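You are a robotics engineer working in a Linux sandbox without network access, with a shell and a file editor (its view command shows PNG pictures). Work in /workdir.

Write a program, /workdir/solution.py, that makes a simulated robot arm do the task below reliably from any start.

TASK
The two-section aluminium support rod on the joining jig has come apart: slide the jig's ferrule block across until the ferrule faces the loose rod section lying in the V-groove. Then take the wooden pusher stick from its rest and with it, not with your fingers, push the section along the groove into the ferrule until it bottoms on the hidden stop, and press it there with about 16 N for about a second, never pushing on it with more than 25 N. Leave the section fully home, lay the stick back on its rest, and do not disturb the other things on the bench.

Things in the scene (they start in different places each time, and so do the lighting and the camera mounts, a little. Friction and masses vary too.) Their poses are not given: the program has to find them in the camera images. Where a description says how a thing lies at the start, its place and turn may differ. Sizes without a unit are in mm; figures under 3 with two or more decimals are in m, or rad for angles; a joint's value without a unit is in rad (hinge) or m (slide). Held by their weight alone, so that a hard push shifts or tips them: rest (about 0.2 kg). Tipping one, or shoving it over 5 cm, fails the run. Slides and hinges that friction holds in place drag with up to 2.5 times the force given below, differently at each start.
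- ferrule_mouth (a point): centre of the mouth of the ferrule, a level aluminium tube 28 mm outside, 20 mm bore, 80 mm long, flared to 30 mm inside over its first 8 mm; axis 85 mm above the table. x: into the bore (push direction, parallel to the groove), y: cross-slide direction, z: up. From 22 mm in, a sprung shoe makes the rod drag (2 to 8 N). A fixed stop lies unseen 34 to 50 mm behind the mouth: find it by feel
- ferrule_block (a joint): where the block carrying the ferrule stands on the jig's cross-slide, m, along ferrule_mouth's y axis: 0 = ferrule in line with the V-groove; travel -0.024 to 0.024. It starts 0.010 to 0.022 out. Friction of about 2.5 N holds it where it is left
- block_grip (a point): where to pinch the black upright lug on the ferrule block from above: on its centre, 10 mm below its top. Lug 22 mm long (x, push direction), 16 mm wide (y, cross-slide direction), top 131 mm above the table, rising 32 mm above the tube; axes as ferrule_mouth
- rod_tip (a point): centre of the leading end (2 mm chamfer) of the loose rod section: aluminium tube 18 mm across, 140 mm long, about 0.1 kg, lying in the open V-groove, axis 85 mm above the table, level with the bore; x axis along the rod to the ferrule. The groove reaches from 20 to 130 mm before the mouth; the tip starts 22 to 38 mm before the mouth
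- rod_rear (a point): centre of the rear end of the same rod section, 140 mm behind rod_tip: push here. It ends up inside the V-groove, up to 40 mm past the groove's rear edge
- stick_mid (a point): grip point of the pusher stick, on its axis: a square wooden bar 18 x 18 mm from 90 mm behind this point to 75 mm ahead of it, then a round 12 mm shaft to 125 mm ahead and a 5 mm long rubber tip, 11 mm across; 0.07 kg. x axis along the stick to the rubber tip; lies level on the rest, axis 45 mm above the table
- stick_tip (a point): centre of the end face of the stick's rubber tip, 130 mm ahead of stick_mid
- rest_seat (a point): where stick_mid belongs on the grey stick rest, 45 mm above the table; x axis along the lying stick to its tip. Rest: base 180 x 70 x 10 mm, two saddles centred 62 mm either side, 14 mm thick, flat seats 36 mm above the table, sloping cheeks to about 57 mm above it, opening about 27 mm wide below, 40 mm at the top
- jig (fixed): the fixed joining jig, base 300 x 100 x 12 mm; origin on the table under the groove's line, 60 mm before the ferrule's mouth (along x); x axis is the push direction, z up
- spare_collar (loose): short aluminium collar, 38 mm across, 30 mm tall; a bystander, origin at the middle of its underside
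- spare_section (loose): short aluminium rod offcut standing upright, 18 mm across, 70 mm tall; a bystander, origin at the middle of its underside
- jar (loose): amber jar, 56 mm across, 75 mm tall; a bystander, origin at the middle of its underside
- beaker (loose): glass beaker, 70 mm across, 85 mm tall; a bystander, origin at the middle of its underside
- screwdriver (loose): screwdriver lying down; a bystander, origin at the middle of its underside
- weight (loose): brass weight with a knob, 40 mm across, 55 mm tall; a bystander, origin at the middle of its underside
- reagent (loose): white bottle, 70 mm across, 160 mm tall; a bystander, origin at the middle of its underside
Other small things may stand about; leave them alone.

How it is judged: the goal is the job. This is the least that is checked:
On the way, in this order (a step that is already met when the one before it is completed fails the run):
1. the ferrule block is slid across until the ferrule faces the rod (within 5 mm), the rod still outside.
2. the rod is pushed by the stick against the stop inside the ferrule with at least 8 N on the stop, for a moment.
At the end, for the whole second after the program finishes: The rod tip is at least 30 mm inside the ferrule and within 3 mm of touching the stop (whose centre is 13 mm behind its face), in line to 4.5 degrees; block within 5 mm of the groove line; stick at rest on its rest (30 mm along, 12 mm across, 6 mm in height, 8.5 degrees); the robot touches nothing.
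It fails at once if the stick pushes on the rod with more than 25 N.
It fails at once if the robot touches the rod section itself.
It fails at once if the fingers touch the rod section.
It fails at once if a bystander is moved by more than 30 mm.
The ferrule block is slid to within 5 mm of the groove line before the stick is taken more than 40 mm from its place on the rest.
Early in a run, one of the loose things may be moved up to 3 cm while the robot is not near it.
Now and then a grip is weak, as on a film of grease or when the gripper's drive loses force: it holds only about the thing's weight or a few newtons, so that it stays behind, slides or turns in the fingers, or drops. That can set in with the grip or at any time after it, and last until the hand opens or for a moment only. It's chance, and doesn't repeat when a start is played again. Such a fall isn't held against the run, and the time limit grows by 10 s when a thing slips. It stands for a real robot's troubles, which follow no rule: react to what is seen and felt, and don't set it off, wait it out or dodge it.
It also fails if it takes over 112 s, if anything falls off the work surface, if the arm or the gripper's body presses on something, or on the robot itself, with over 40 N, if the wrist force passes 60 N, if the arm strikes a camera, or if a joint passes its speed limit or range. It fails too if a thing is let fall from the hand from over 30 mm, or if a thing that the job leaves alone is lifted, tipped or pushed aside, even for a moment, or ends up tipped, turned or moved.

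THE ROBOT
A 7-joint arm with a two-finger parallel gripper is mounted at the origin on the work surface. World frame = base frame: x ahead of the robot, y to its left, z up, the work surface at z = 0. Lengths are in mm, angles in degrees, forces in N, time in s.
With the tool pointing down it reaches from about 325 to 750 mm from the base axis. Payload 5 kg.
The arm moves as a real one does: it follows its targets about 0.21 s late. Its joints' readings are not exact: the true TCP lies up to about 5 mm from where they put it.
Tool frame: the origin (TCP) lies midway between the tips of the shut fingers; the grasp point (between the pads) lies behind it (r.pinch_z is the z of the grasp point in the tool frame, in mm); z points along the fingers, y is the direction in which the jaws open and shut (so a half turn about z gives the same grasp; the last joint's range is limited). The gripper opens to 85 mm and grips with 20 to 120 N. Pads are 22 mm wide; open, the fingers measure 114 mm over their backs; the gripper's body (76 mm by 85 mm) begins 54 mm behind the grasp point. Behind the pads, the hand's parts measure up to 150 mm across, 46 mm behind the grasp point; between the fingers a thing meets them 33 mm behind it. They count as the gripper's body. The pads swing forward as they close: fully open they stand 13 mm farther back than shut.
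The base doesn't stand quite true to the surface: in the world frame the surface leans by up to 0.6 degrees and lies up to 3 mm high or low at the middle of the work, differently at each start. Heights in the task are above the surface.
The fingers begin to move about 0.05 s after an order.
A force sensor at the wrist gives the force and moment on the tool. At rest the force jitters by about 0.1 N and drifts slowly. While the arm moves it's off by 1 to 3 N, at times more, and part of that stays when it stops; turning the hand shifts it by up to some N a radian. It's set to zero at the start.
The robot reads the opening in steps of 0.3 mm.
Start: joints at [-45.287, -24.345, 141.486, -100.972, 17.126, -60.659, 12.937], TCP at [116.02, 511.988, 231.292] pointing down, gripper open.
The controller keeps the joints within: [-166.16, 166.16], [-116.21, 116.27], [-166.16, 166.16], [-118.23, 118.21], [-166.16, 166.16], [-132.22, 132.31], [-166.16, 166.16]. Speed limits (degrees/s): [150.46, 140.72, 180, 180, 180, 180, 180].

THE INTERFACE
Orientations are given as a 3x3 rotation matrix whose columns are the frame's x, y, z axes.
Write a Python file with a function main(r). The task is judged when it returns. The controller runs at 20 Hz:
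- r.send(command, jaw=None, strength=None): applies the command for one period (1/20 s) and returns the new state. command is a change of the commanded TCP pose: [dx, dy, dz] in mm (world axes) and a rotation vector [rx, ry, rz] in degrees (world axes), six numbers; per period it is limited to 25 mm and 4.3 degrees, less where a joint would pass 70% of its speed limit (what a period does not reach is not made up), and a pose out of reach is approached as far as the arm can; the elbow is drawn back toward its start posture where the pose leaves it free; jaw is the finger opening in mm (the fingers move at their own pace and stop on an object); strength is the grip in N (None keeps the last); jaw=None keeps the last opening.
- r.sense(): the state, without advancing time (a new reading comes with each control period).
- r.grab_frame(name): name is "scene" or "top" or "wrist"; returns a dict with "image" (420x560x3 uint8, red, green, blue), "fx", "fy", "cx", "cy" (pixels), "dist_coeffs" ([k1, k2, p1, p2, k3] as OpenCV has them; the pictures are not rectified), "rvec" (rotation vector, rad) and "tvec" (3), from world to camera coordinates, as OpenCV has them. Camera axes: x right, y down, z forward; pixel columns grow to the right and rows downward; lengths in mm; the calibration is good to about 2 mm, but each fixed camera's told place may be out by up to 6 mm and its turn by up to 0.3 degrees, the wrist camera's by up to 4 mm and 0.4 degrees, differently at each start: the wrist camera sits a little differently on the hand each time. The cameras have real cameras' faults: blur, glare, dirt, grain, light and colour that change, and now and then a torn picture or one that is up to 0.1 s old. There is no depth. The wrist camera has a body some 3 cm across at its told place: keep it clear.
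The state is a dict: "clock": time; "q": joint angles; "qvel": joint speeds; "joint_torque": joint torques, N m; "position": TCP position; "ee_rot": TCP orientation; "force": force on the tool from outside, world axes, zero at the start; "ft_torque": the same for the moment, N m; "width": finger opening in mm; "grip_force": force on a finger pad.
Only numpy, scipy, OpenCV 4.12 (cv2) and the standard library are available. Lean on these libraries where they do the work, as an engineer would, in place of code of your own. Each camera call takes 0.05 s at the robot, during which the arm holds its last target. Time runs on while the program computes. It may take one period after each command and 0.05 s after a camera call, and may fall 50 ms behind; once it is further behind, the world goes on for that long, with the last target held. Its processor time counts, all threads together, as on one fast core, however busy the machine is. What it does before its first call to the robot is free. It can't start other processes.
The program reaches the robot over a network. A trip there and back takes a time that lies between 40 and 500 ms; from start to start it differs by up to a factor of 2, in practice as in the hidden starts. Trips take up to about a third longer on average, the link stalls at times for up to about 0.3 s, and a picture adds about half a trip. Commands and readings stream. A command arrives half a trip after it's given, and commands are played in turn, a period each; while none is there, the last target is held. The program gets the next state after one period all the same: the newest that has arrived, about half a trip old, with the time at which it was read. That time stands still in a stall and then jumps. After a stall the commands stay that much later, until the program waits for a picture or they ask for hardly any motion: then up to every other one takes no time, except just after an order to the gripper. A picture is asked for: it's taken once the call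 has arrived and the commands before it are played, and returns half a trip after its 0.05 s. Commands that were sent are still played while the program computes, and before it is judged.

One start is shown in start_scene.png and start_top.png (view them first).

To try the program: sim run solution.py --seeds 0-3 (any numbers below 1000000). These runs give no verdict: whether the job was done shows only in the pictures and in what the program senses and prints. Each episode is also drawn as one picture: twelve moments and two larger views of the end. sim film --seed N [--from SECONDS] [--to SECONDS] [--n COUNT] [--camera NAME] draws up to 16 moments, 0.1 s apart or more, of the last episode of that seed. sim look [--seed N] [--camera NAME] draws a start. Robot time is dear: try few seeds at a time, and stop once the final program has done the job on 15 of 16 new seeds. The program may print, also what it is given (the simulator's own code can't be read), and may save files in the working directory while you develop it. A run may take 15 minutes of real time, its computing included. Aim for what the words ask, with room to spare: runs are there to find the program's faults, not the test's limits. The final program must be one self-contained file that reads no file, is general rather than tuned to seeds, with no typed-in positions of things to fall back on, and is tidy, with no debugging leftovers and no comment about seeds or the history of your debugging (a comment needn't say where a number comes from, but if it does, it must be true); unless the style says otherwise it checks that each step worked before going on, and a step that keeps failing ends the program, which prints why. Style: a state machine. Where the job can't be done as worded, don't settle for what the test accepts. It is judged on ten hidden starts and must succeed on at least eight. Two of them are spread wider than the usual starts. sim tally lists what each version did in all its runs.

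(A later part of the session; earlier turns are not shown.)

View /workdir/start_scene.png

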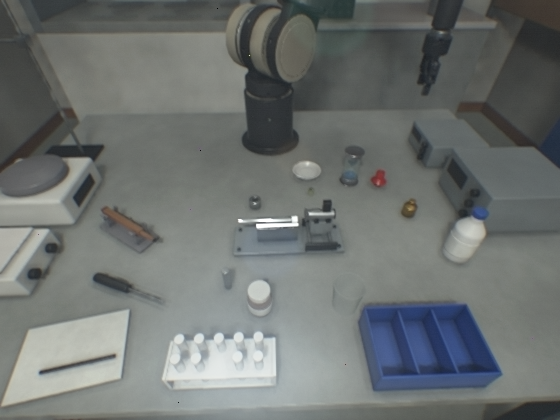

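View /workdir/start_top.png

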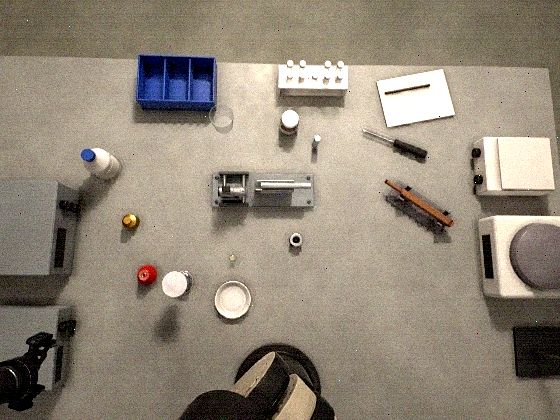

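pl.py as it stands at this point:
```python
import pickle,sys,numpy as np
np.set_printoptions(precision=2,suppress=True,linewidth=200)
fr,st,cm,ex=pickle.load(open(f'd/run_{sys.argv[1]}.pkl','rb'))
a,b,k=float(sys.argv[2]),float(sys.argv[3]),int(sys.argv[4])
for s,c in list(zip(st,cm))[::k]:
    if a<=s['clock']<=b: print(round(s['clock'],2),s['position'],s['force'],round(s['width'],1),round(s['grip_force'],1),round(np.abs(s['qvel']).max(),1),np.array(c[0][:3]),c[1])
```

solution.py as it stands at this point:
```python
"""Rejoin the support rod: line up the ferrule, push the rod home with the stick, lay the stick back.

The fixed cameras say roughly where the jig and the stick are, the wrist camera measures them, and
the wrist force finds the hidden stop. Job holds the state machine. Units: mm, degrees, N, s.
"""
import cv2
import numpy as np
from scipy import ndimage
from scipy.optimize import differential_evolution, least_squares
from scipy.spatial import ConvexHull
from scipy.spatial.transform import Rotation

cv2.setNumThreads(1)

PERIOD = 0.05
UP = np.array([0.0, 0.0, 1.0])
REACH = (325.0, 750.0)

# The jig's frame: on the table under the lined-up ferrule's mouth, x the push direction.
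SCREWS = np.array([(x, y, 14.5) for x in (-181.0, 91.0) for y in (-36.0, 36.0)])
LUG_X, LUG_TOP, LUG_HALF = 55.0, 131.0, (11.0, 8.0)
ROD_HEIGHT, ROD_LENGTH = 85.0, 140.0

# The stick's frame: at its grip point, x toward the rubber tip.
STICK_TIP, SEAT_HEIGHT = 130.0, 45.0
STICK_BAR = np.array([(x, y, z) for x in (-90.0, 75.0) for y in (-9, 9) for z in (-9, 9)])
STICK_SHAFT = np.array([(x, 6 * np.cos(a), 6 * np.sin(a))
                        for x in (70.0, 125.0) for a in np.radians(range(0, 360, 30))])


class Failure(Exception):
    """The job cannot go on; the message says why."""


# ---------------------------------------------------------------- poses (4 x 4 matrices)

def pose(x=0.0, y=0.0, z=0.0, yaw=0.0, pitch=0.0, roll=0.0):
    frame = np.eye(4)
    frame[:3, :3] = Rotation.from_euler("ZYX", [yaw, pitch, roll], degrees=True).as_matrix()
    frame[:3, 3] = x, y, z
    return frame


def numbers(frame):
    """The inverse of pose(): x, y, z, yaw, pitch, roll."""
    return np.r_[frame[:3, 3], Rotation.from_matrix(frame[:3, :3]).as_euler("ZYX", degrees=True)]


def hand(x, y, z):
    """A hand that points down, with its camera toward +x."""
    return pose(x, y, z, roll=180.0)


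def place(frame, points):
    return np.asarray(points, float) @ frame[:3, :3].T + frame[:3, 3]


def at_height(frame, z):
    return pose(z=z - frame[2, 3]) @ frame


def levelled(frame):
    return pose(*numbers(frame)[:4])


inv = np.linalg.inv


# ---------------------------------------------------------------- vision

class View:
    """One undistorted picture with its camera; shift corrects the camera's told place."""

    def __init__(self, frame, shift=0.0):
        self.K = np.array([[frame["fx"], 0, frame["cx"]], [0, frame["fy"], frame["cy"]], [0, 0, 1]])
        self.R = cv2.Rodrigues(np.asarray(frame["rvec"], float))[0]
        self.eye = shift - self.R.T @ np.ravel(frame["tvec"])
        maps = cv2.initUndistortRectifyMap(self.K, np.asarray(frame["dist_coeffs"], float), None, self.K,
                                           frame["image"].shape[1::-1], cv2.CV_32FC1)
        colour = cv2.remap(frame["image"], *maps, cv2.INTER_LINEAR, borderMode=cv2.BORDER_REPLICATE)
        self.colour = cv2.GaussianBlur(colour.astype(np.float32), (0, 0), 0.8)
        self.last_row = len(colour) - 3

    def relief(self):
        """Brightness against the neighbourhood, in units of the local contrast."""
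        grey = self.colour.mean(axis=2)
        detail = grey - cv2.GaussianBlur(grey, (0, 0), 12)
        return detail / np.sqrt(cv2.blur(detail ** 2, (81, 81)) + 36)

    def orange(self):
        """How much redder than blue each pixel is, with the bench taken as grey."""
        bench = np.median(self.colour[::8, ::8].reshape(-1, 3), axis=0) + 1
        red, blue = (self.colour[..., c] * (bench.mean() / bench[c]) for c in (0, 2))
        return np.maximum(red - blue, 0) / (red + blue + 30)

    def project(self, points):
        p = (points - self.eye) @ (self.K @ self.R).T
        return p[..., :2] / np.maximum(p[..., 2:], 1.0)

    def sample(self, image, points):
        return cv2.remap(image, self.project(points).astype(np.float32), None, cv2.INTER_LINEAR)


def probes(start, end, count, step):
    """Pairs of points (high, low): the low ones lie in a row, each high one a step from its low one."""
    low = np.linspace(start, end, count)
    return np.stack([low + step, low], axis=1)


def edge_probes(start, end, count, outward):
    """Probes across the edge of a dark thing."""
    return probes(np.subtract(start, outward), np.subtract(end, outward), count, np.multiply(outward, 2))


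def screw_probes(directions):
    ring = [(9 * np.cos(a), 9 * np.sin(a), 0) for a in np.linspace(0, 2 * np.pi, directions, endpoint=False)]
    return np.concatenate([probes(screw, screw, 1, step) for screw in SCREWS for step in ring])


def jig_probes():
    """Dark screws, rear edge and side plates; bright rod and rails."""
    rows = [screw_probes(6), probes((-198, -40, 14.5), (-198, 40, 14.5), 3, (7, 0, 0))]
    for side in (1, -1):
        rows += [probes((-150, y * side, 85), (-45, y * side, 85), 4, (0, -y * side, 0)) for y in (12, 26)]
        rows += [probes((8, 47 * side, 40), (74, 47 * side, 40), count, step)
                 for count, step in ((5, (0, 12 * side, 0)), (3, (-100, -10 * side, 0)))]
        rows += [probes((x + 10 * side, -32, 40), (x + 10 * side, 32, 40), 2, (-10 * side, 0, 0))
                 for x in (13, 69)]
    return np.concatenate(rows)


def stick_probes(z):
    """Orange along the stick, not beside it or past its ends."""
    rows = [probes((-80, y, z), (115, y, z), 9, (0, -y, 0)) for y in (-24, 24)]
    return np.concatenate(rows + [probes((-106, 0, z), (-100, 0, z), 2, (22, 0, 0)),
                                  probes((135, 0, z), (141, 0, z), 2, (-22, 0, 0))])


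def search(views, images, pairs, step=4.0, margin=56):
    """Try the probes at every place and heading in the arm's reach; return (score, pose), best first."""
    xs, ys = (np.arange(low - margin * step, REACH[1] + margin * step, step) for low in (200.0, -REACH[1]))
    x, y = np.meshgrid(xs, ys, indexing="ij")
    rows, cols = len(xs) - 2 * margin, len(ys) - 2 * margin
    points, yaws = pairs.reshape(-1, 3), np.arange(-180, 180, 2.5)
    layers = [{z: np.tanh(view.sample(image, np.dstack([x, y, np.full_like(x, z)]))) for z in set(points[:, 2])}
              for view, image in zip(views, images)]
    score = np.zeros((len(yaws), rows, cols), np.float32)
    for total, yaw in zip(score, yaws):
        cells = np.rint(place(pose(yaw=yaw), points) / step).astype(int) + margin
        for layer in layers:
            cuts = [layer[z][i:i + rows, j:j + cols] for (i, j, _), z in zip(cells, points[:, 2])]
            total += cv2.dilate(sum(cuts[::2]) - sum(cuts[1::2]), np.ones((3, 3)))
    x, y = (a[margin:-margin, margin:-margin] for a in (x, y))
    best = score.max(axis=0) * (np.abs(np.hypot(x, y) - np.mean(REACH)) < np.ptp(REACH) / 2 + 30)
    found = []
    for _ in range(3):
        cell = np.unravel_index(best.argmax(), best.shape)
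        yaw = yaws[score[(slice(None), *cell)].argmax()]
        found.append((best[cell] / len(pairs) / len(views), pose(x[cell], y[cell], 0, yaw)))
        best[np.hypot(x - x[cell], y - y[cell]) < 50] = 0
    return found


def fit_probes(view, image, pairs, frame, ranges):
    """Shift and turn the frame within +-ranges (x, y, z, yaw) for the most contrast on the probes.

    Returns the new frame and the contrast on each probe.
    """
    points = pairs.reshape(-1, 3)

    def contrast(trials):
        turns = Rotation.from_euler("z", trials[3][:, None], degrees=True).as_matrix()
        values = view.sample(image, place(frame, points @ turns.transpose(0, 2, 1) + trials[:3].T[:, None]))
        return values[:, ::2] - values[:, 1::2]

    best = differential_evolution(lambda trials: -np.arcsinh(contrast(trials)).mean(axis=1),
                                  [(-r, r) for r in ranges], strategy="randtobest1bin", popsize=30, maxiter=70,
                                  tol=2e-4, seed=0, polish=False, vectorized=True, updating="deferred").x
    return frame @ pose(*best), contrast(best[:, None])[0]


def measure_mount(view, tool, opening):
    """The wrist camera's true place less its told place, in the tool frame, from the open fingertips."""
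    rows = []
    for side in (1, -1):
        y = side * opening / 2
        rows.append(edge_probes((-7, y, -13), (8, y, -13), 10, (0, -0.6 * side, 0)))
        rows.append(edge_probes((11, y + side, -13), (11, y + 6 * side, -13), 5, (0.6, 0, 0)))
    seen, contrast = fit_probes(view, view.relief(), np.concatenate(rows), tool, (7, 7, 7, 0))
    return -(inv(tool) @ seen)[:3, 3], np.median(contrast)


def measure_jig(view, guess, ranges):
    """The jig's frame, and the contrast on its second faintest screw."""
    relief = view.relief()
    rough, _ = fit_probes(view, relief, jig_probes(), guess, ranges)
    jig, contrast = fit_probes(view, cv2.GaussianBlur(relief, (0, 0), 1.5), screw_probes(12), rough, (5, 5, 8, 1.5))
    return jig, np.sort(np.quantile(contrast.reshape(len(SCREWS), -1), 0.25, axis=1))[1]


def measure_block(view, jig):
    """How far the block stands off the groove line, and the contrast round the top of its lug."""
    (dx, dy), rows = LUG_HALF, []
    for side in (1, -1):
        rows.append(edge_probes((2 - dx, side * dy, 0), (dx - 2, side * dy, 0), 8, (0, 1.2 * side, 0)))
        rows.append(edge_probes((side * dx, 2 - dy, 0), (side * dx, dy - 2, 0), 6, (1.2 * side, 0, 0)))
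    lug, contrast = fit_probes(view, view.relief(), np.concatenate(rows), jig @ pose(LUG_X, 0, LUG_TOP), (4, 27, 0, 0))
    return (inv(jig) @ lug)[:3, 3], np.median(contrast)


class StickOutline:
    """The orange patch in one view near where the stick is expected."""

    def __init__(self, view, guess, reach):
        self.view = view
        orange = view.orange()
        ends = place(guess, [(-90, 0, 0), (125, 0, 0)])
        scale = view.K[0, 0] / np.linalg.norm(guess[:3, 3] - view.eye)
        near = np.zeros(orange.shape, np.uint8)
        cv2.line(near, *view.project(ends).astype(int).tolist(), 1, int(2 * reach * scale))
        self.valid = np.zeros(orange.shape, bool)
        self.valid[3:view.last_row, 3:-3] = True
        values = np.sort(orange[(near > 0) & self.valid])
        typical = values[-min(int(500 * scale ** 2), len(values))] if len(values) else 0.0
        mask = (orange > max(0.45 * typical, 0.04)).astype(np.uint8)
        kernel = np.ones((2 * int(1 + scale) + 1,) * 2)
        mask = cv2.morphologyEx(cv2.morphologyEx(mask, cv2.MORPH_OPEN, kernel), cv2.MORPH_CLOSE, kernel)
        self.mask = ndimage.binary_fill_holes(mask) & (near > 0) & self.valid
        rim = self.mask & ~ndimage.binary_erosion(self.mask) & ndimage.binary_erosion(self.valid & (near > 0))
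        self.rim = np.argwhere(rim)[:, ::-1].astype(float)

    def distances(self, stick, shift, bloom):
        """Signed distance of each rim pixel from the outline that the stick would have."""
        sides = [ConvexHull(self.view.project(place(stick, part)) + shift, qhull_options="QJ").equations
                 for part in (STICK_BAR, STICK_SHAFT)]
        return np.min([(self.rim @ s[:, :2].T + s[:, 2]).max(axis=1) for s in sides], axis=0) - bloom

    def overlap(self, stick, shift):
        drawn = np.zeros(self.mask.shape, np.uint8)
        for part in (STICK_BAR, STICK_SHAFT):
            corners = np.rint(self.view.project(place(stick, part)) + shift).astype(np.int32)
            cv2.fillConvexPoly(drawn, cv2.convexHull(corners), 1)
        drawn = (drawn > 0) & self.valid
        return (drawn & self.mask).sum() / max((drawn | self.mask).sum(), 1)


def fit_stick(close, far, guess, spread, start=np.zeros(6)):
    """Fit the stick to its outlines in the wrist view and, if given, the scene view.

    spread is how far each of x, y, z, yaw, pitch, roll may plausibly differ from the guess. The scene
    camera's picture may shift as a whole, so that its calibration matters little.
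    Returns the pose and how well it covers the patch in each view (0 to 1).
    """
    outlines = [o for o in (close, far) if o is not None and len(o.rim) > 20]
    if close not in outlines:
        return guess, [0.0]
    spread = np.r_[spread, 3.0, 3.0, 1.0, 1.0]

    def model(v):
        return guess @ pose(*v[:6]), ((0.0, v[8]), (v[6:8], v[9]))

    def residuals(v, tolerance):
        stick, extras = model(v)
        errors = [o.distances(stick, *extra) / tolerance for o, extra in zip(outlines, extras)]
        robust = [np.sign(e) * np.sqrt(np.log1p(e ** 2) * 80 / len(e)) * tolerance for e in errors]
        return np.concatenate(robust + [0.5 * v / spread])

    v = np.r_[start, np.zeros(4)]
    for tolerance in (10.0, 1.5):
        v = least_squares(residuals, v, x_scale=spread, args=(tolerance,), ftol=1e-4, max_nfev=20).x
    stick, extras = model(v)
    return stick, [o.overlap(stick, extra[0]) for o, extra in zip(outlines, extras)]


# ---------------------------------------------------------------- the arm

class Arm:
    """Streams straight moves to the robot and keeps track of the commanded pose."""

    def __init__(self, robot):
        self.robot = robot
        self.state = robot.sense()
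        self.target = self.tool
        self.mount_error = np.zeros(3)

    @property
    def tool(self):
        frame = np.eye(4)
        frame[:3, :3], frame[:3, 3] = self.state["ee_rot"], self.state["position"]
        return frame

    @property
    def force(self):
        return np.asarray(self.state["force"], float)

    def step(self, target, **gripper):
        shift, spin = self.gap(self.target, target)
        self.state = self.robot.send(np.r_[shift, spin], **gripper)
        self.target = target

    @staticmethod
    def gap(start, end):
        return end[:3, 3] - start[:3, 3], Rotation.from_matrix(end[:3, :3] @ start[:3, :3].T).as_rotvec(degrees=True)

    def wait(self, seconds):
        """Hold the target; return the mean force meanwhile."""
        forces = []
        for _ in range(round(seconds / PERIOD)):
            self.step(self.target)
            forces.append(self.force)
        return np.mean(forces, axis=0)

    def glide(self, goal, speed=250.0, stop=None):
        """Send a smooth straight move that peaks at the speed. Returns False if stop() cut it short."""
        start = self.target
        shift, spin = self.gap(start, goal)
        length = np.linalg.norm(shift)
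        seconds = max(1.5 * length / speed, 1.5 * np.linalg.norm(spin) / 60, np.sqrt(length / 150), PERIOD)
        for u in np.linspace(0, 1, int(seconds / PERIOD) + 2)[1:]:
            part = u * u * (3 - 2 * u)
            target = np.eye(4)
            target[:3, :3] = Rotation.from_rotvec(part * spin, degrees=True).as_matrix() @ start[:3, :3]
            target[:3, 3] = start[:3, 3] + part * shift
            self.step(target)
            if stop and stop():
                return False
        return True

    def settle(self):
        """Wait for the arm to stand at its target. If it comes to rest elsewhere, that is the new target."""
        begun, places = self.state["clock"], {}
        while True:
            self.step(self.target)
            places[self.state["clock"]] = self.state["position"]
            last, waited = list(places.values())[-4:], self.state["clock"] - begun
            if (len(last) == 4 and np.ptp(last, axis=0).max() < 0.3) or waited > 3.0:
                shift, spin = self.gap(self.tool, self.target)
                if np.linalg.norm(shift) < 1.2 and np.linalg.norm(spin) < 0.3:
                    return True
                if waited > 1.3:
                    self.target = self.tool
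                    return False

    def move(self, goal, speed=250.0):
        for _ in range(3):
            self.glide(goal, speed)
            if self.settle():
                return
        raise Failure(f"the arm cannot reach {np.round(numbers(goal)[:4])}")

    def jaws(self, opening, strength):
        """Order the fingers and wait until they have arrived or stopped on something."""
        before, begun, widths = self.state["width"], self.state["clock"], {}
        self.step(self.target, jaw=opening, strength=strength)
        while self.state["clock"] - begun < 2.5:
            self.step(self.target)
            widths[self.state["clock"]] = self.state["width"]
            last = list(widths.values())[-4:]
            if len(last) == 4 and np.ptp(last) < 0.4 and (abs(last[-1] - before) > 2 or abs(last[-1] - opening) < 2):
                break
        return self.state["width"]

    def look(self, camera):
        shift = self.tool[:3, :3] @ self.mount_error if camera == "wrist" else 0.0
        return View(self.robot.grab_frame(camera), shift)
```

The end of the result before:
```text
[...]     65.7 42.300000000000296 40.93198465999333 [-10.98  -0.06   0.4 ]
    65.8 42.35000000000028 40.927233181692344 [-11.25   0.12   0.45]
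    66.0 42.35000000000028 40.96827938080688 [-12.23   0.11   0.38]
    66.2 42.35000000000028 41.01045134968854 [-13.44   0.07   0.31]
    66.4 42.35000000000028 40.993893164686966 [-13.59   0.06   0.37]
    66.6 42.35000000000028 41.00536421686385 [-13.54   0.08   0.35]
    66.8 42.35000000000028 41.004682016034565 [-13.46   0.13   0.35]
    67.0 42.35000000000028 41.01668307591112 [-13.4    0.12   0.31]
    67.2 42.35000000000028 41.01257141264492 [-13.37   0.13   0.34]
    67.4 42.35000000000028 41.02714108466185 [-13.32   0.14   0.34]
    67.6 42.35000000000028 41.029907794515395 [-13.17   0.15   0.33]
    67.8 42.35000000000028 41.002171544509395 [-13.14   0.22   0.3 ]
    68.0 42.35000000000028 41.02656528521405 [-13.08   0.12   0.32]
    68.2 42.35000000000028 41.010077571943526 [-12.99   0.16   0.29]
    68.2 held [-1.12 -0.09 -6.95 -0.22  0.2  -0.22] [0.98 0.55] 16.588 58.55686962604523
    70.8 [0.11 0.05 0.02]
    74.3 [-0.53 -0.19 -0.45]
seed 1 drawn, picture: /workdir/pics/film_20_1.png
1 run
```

```bash
cd /workdir; python3 pl.py 1 35.8 39.2 2 | cut -c1-90;python3 pl.py 1 15.4 18.6 2 | cut -c1-90; cat > mont.py <<'E'
import pickle,sys,numpy as np,cv2
fr,st,cm,ex=pickle.load(open(f'd/run_{sys.argv[1]}.pkl','rb'))
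ims=[]
for i,(n,f,s) in enumerate(fr):
    if len(sys.argv)>2 and not eval(sys.argv[2]): continue
    im=f['image'][...,::-1].copy();cv2.putText(im,f"{i} {s['clock']:.1f}",(5,15),0,.5,(0,255,255));ims.append(im)
while len(ims)%4: ims.append(0*ims[0])
cv2.imwrite('m.png',np.vstack([np.hstack(ims[i:i+4]) for i in range(0,len(ims),4)]))
E
python3 mont.py 1 'i>2'
```

View /workdir/m.png

```text
35.89 [ 473.75 -202.91   75.39] [-1.12 -0.15  0.47] 44.9 0.0 1.5 [ 0.    0.   -3.89] None
35.99 [ 474.89 -202.62   73.41] [-0.85 -0.35  1.  ] 44.9 0.0 5.3 [ 0.    0.   -3.62] None
36.08 [ 475.18 -202.11   68.9 ] [-0.71 -0.05  0.19] 44.9 0.0 7.2 [ 0.    0.   -2.78] None
36.18 [ 474.67 -202.44   61.83] [-0.94 -0.17  0.51] 44.9 0.0 8.8 [ 0.   0.  -1.4] None
36.28 [ 473.78 -203.06   53.9 ] [-0.59  0.28 -0.15] 44.9 0.0 9.1 [0. 0. 0.] None
36.39 [ 472.95 -203.45   46.03] [ 0.02 -1.13  0.15] 44.9 0.0 7.5 [0. 0. 0.] None
36.49 [ 472.52 -203.52   40.69] [-0.3  -0.46 -0.16] 44.9 0.0 4.8 [0. 0. 0.] None
36.59 [ 472.53 -203.46   37.95] [-0.73 -0.37 -0.41] 44.9 0.0 2.5 [0. 0. 0.] None
36.69 [ 473.13 -203.21   37.34] [-0.4  -0.6   0.28] 44.9 0.0 1.1 [0. 0. 0.] None
36.79 [ 473.65 -202.86   37.26] [-0.52 -0.38 -0.18] 44.9 0.0 0.6 [0. 0. 0.] None
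36.89 [ 474.01 -202.59   37.18] [-0.7  -0.42  0.1 ] 44.9 0.0 0.3 [0. 0. 0.] None
36.98 [ 474.13 -202.54   37.15] [-0.51 -0.52  0.28] 44.9 0.0 0.2 [0. 0. 0.] None
37.08 [ 474.14 -202.63   37.13] [-0.47 -0.48  0.37] 44.9 0.0 0.2 [0. 0. 0.] None
37.18 [ 474.07 -202.7    37.02] [-0.52 -0.29  0.2 ] 44.9 0.0 0.2 [0. 0. 0.] None
37.28 [ 473.93 -202.76   36.84] [-0.57 -0.43  0.07] 40.3 0.0 0.3 [0. 0. 0.] None
37.39 [ 473.84 -202.78   36.7 ] [-0.43 -0.15 -0.06] 24.3 0.0 0.1 [0. 0. 0.] None
37.5 [ 473.89 -202.81   36.74] [-8.54  2.42 37.18] 16.9 60.5 0.1 [0. 0. 0.] None
37.59 [ 473.89 -202.81   36.74] [-8.2   3.67 37.39] 16.9 60.5 0.2 [0. 0. 0.] None
38.41 [ 473.89 -202.82   36.74] [-8.1   3.62 37.39] 16.9 60.4 0.1 [0.   0.   0.93] None
38.51 [ 473.89 -202.81   36.74] [-8.12  3.55 37.29] 16.9 60.4 0.1 [0.   0.   3.98] None
38.61 [ 473.9  -202.81   36.74] [-8.17  3.51 36.87] 16.9 60.4 0.1 [0.   0.   5.92] None
38.71 [ 473.89 -202.78   36.95] [-0.39  0.05 -0.94] 16.6 58.6 0.8 [0.   0.   6.76] None
38.81 [ 472.98 -203.19   39.4 ] [ 0.02 -0.14 -0.86] 16.6 58.6 7.7 [0.   0.   6.48] None
38.9 [ 472.64 -203.97   46.11] [-0.87 -0.27 -1.96] 16.6 58.6 11.3 [0.   0.   5.09] None
39.01 [ 473.6  -203.7    58.86] [-1.19  0.41 -0.79] 16.6 58.6 15.3 [0.   0.   2.59] None
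39.11 [ 474.82 -202.58   72.54] [-0.34  0.42 -0.58] 16.6 58.6 15.8 [0. 0. 0.] None
15.46 [525.51 244.67 112.74] [0.69 0.54 0.06] 44.9 0.0 1.0 [0. 0. 0.] None
15.53 [525.61 245.16 112.99] [ 0.61  0.69 -0.06] 44.9 0.0 0.6 [0. 0. 0.] None
15.65 [525.57 245.45 113.01] [ 0.54  0.52 -0.25] 44.9 0.0 0.2 [0. 0. 0.] None
15.76 [525.53 245.49 112.91] [ 0.49  0.68 -0.3 ] 44.9 0.0 0.1 [0. 0. 0.] None
15.86 [525.52 245.29 112.7 ] [ 0.24  0.63 -0.21] 44.9 0.0 0.3 [0. 0. 0.] None
15.95 [525.48 245.09 112.43] [ 0.34  0.52 -0.18] 44.9 0.0 0.3 [0. 0. 0.] None
16.06 [525.44 244.95 112.21] [ 0.28  0.41 -0.42] 37.8 0.0 0.2 [0. 0. 0.] None
16.15 [525.42 244.95 112.15] [ 0.38  0.55 -0.14] 24.3 0.0 0.1 [0. 0. 0.] None
16.26 [525.41 244.97 112.19] [-0.03  0.12 23.17] 15.2 44.9 0.1 [0. 0. 0.] None
16.36 [525.42 244.98 112.19] [-0.36  0.49 23.4 ] 15.2 44.8 0.1 [0. 0. 0.] None
16.46 [525.42 244.98 112.19] [-0.39  0.4  23.44] 15.2 44.8 0.1 [0.12 0.03 0.  ] None
16.56 [525.41 244.97 112.18] [-0.35  0.48 23.31] 15.2 44.8 0.2 [0.55 0.12 0.  ] None
16.65 [525.41 244.97 112.18] [-0.3   0.52 23.48] 15.2 44.8 0.1 [0.87 0.19 0.  ] None
16.77 [525.43 244.95 112.19] [-3.46  2.   22.81] 15.2 44.7 0.2 [1.07 0.23 0.  ] None
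16.86 [525.77 245.03 112.25] [-3.96  0.14  9.1 ] 15.2 42.8 1.0 [1.15 0.25 0.  ] None
16.96 [526.46 245.19 112.26] [-4.   -1.11  7.63] 15.2 42.6 3.0 [1.12 0.24 0.  ] None
17.06 [528.05 245.53 112.23] [-4.16 -1.01 10.55] 15.2 42.9 4.3 [0.98 0.21 0.  ] None
17.15 [529.89 245.93 112.2 ] [-3.82 -0.37 13.51] 15.2 43.3 4.9 [0.72 0.16 0.  ] None
17.26 [532.27 246.44 112.19] [-4.16 -0.98 15.81] 15.2 43.7 5.0 [0.35 0.08 0.  ] None
17.35 [534.29 246.85 112.17] [-3.87 -0.14 16.37] 15.2 43.9 4.8 [0. 0. 0.] None
17.46 [536.41 247.31 112.16] [-3.85  0.73 19.42] 15.2 44.2 4.0 [0. 0. 0.] None
17.56 [537.91 247.64 112.15] [-4.06  1.62 21.01] 15.2 44.5 2.6 [0. 0. 0.] None
17.66 [538.74 247.81 112.14] [-4.07  1.61 20.7 ] 15.2 44.5 1.1 [0. 0. 0.] None
17.76 [538.96 247.87 112.15] [-3.74  0.95 17.57] 15.2 44.1 0.5 [0. 0. 0.] None
17.86 [538.96 247.87 112.15] [-3.54  0.38 15.28] 15.2 43.7 0.3 [0. 0. 0.] 45
17.96 [538.97 247.88 112.16] [-3.66  0.21 14.71] 15.2 43.6 0.3 [0. 0. 0.] None
18.06 [538.97 247.87 112.14] [-0.82 -0.18 -1.58] 15.7 19.1 0.4 [0. 0. 0.] None
18.16 [538.86 247.85 111.92] [0.48 0.68 0.11] 29.7 0.0 0.4 [0. 0. 0.] None
18.26 [539.04 247.79 111.82] [0.74 0.65 0.17] 44.0 0.0 0.3 [0. 0. 0.] None
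18.37 [539.25 247.89 111.89] [0.65 0.59 0.24] 44.9 0.0 0.4 [0. 0. 0.] None
18.46 [539.24 247.86 111.95] [0.41 0.49 0.32] 44.9 0.0 0.2 [0. 0. 0.] None
18.56 [539.26 247.85 111.98] [0.4  0.48 0.07] 44.9 0.0 0.2 [0.   0.   2.56] None
```

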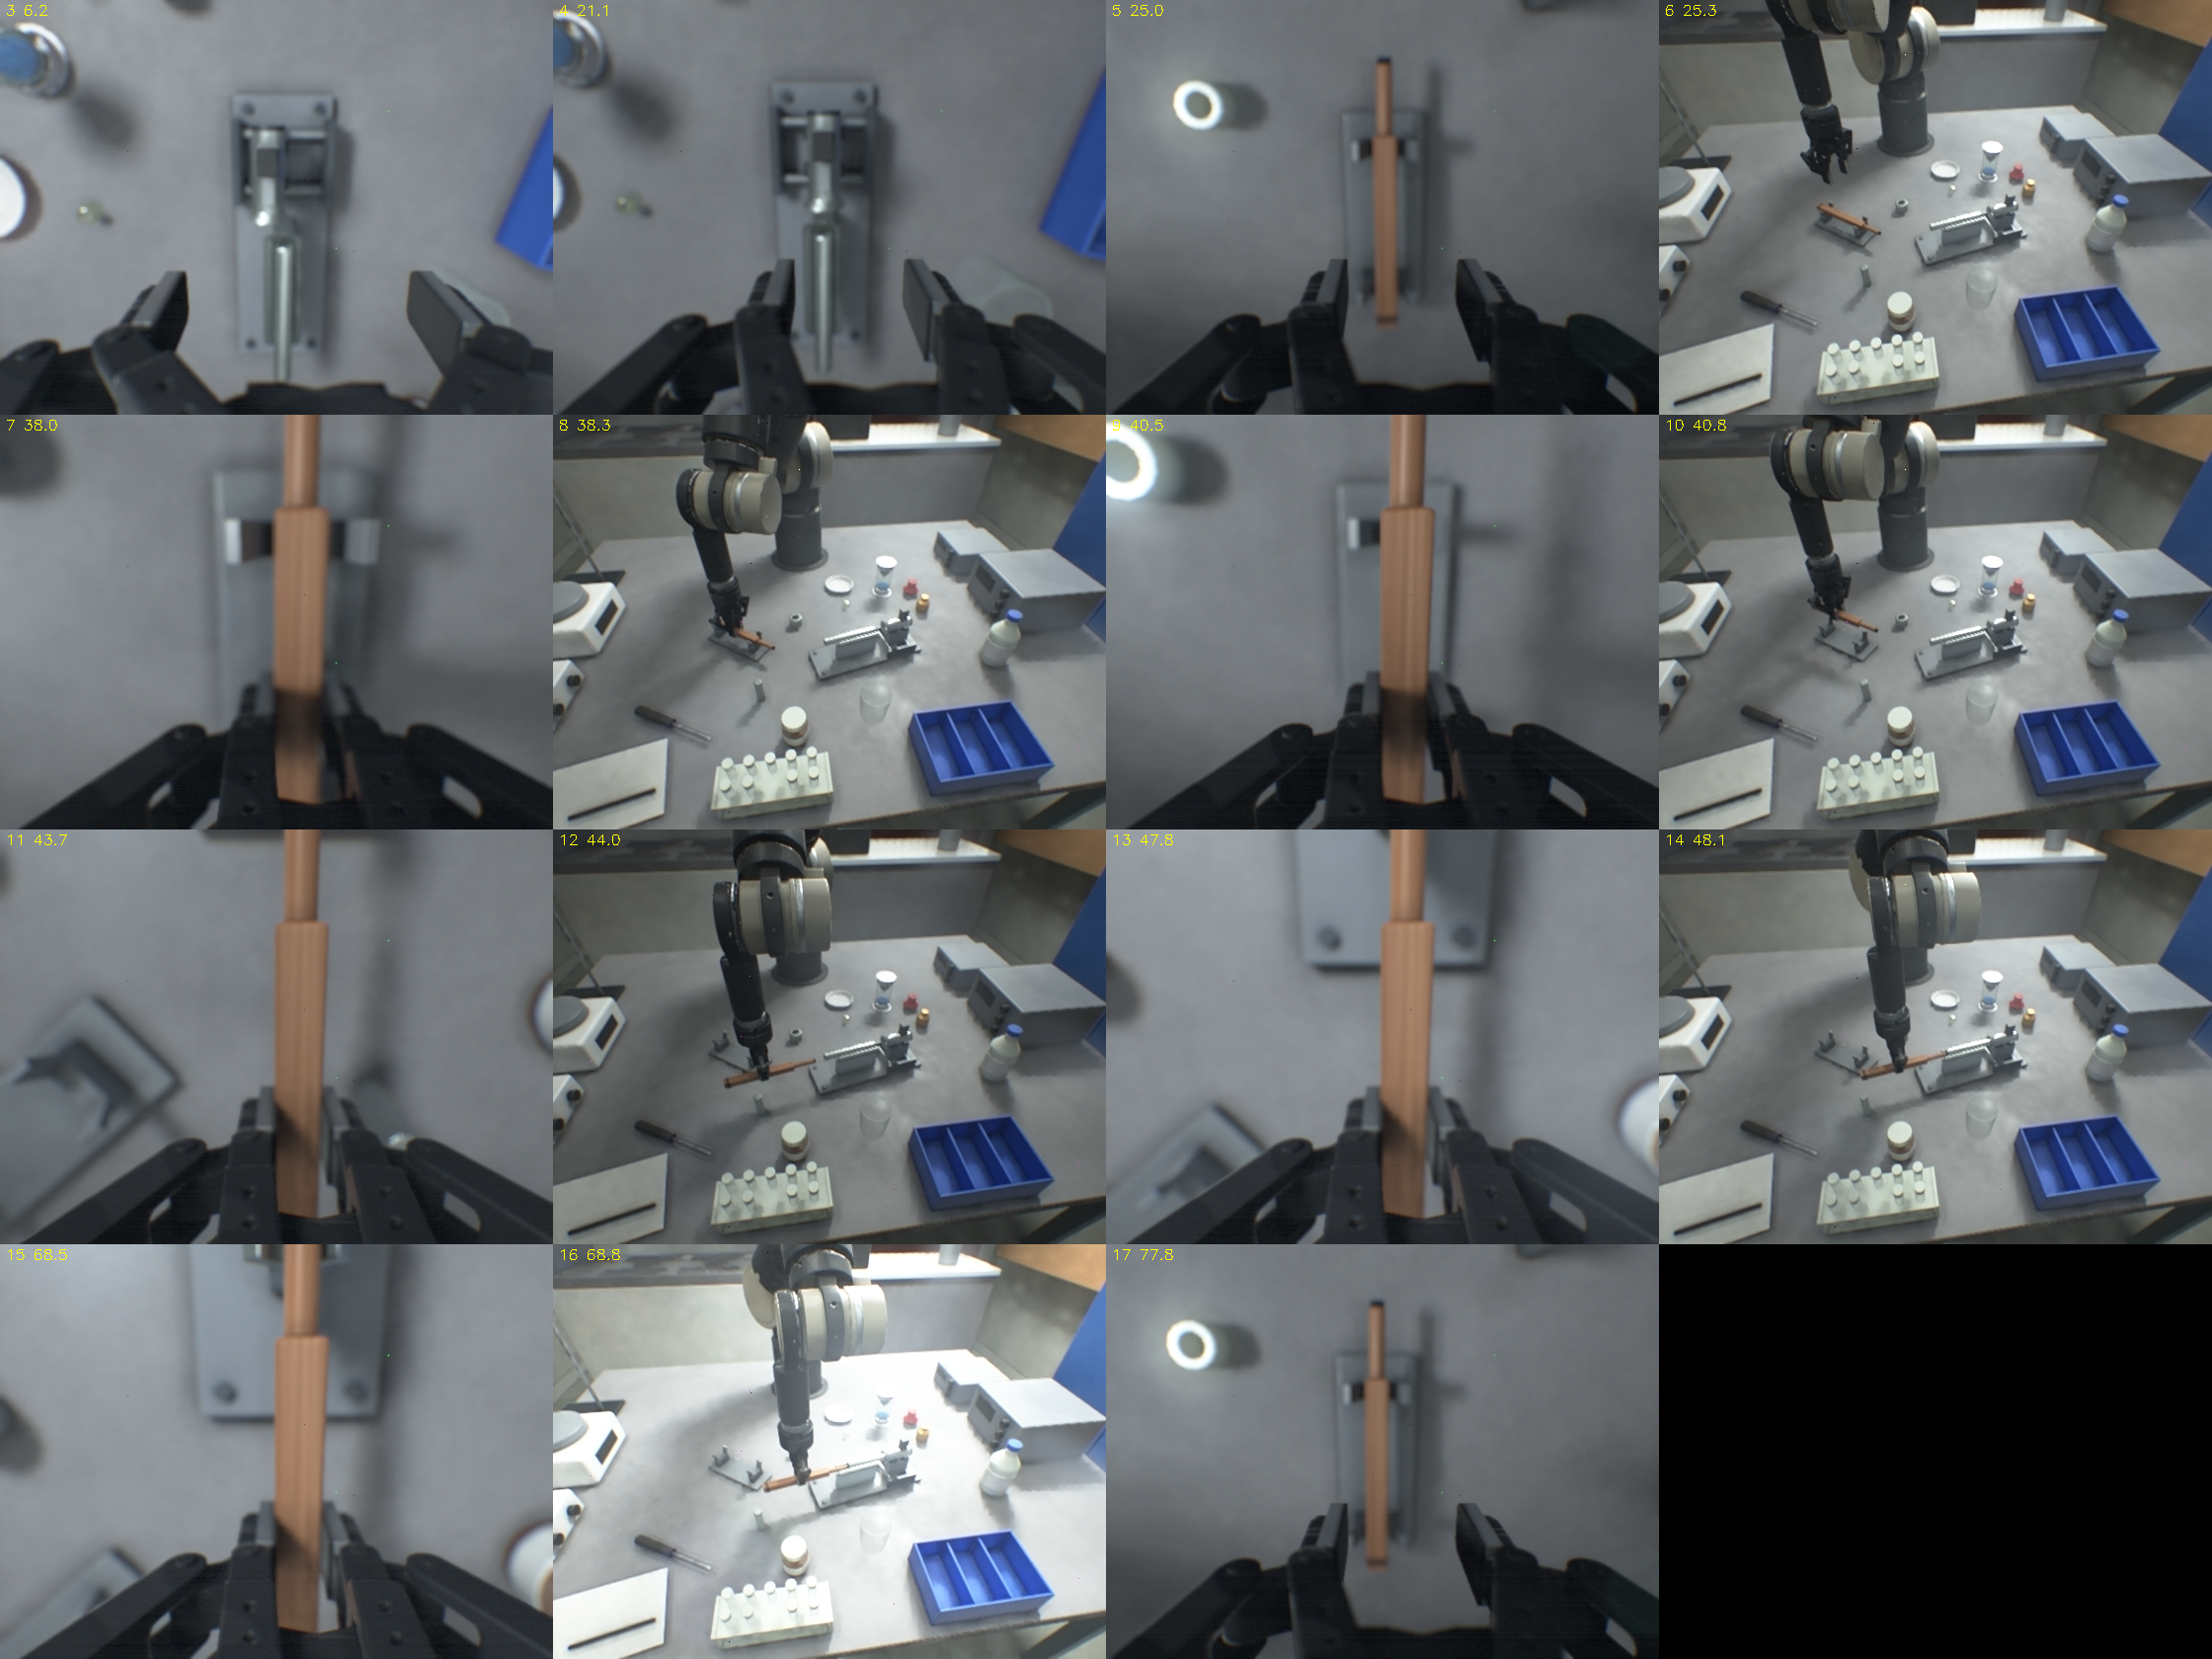

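```bash
cd /workdir; python3 - <<'E'
s=open('solution.py').read()
a=s.index("    def orange");b=s.index("    def project")
s=s[:a]+'''    def orange(self):
        """How much redder than blue each pixel is, the bench taken as grey: in levels and as a share."""
        bench = np.median(self.colour[::8, ::8].reshape(-1, 3), axis=0) + 1
        red, blue = (self.colour[..., c] * (bench.mean() / bench[c]) for c in (0, 2))
        excess = np.maximum(red - blue, 0)
        return excess, excess / (red + blue + 30)

'''+s[b:]
s=s.replace("        self.last_row = len(colour) - 3\n","")
a=s.index("class StickOutline");b=s.index("# ---------------------------------------------------------------- the arm")
s=s[:a]+'''class Patch:
    """The orange patch within reach of where the stick is expected, above last_row of the picture."""

    def __init__(self, view, guess, reach, last_row=-3):
        self.view = view
        excess, share = view.orange()
        scale = view.K[0, 0] / np.linalg.norm(guess[:3, 3] - view.eye)
        near = np.zeros(share.shape, np.uint8)
        ends = view.project(place(guess, [(-90, 0, 0), (125, 0, 0)]))
        cv2.line(near, *ends.astype(int).tolist(), 1, int(2 * reach * scale))
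        self.window = np.zeros(share.shape, bool)
        self.window[3:last_row, 3:-3] = near[3:last_row, 3:-3]

        def square(mm):
            return np.ones((2 * int(1 + mm * scale / 2) + 1,) * 2, np.uint8)

        typical = np.sort((share * self.window).ravel())[-int(500 * scale ** 2) - 1]
        core = cv2.morphologyEx(np.uint8(share > max(0.45 * typical, 0.04)), cv2.MORPH_OPEN, square(2))
        level = excess / (cv2.dilate(excess, np.ones((9, 9))) + 1) - 0.5
        mask = cv2.morphologyEx(cv2.dilate(core, np.ones((3, 3))) & (level > 0), cv2.MORPH_CLOSE, square(7))
        self.mask = ndimage.binary_fill_holes(mask) & self.window
        rim = self.mask & ~ndimage.binary_erosion(self.mask) & ndimage.binary_erosion(self.window)
        slope = np.stack([g[rim] for g in np.gradient(level)[::-1]], axis=1)
        to_edge = -level[rim][:, None] * slope / (np.sum(slope ** 2, axis=1, keepdims=True) + 1e-4)
        self.rim = np.argwhere(rim)[:, ::-1] + np.clip(to_edge, -1, 1)
        self.seen = len(self.rim) > 30

    def axis(self, z):
        """The level pose at height z that lies along the patch, tip either way."""
        rays = np.c_[self.rim, np.ones(len(self.rim))] @ inv(self.view.K @ self.view.R).T
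        points = (self.view.eye + rays * (z - self.view.eye[2]) / rays[:, 2:])[:, :2]
        dx, dy, x, y = cv2.fitLine(np.float32(points), cv2.DIST_HUBER, 0, 0.01, 0.01).ravel()
        middle = pose(x, y, z, np.degrees(np.arctan2(dy, dx)))
        return [middle @ pose(yaw=yaw) @ pose(-17.5) for yaw in (0, 180)]

    def distances(self, stick, shift, bloom):
        """Signed distance of each rim point from the outline that the stick would have."""
        sides = [ConvexHull(self.view.project(place(stick, part)) + shift, qhull_options="QJ").equations
                 for part in (STICK_BAR, STICK_SHAFT)]
        return np.min([(self.rim @ s[:, :2].T + s[:, 2]).max(axis=1) for s in sides], axis=0) - bloom

    def overlap(self, stick, shift):
        drawn = np.zeros(self.mask.shape, np.uint8)
        for part in (STICK_BAR, STICK_SHAFT):
            corners = np.rint(self.view.project(place(stick, part)) + shift).astype(np.int32)
            cv2.fillConvexPoly(drawn, cv2.convexHull(corners), 1)
        drawn = (drawn > 0) & self.window
        return (drawn & self.mask).sum() / max((drawn | self.mask).sum(), 1)


def fit_stick(patches, guess, spread):
    """Fit the stick to its patch in the wrist view and, if given too, in the scene view.

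    spread: how far x, y, z, yaw, pitch, roll and the outline's swelling in pixels may plausibly differ
    from the guess. The scene picture may shift as a whole, so that its calibration matters little.
    Returns how well the stick covers each patch (0 to 1), and its pose.
    """
    patches = [patch for patch in patches if patch.seen]
    spread = np.r_[spread, 1.0, 3.0, 3.0]

    def model(v):
        return guess @ pose(*v[:6]), ((0.0, v[6]), (v[8:], v[7]))

    def residuals(v, tolerance):
        stick, extras = model(v)
        errors = [patch.distances(stick, *extra) / tolerance for patch, extra in zip(patches, extras)]
        robust = [np.sign(e) * np.sqrt(np.log1p(e ** 2) * 80 / len(e)) * tolerance for e in errors]
        return np.concatenate(robust + [0.5 * v / spread])

    v = np.zeros(len(spread))
    for tolerance in (10.0, 1.0):
        v = least_squares(residuals, v, x_scale=spread, args=(tolerance,), ftol=1e-4, max_nfev=20).x
    stick, extras = model(v)
    return [patch.overlap(stick, extra[0]) for patch, extra in zip(patches, extras)], stick


'''+s[b:]
open('solution.py','w').write(s)
E
cat > t4.py <<'E'
from solution import *
import pickle,glob,time
np.set_printoptions(precision=2,suppress=True,linewidth=200)
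def tool(s):
    T=np.eye(4);T[:3,:3]=s['ee_rot'];T[:3,3]=s['position'];return T
fr,*_=pickle.load(open('d/run_1.pkl','rb'));m=np.array([0.9,2.63,.07]);ims=[]
def V(i): return View(fr[i][1],fr[i][2]['ee_rot']@m if fr[i][0]=='wrist' else 0)
def draw(p):
    im=cv2.resize(p.view.colour[...,::-1].astype('u1'),None,fx=2,fy=2)
    for q in p.rim: im[int(q[1]*2+1),int(q[0]*2+1)]=(0,255,0)
    ims.append(im[:,250:800])
for i in (5,17):
    g=pose(468,-198,45,50);p=Patch(V(i),g,50);draw(p)
    for g in p.axis(45):
        q,s=fit_stick([p],g,(30,30,5,10,.4,.4,1));print(np.array(q),numbers(s))
        if i==5:
            p2=Patch(V(6),s,30);q,s=fit_stick([p,p2],g,(30,30,30,10,20,10,1));print('  ',np.array(q),numbers(s))
draw(p2)
for i in (7,9,11,13,15):
    v=V(i);g=tool(fr[i][2])@inv(hand(0,0,-10));p=Patch(v,g,30,int(v.project(place(g,[20,0,9]))[1]));draw(p)
    q,s=fit_stick([p],g,(30,.3,10,.5,20,.1,.05));print(np.array(q),numbers(inv(g)@s),place(inv(g)@s,[130,0,0]))
cv2.imwrite('m.png',np.vstack([np.hstack(ims[:4]),np.hstack(ims[4:8])]))
E
python3 t4.py
```

View /workdir/m.png

```text
[0.89] [ 473.51 -203.13   48.4    53.45    0.07    0.16]
   [0.88 0.64] [ 473.4  -202.98   49.46   53.38   -0.26    4.06]
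[0.78] [ 493.51 -176.36   50.07 -126.81   -0.24   -0.04]
   [0.79 0.61] [ 493.37 -176.16   48.04 -126.61   -1.19   -1.23]
[0.9] [ 473.79 -203.02   48.41   53.5     0.06    0.24]
[0.78] [ 493.79 -176.32   50.12 -126.71   -0.22    0.  ]
[0.96] [-2.01  0.11 -1.68 -0.45  6.46  0.08] [127.16  -0.91 -16.31]
[0.96] [-1.88  0.05 -5.62 -0.37  3.87  0.08] [127.82  -0.8  -14.39]
[0.97] [-1.63 -0.03 -5.63 -0.34  3.57  0.07] [128.11  -0.79 -13.72]
[0.97] [-1.82  0.09 -6.04 -0.4   3.15  0.07] [127.98  -0.82 -13.19]
[0.98] [-1.36 -0.09 -7.14 -0.24  1.07  0.03] [128.61  -0.64  -9.56]
```

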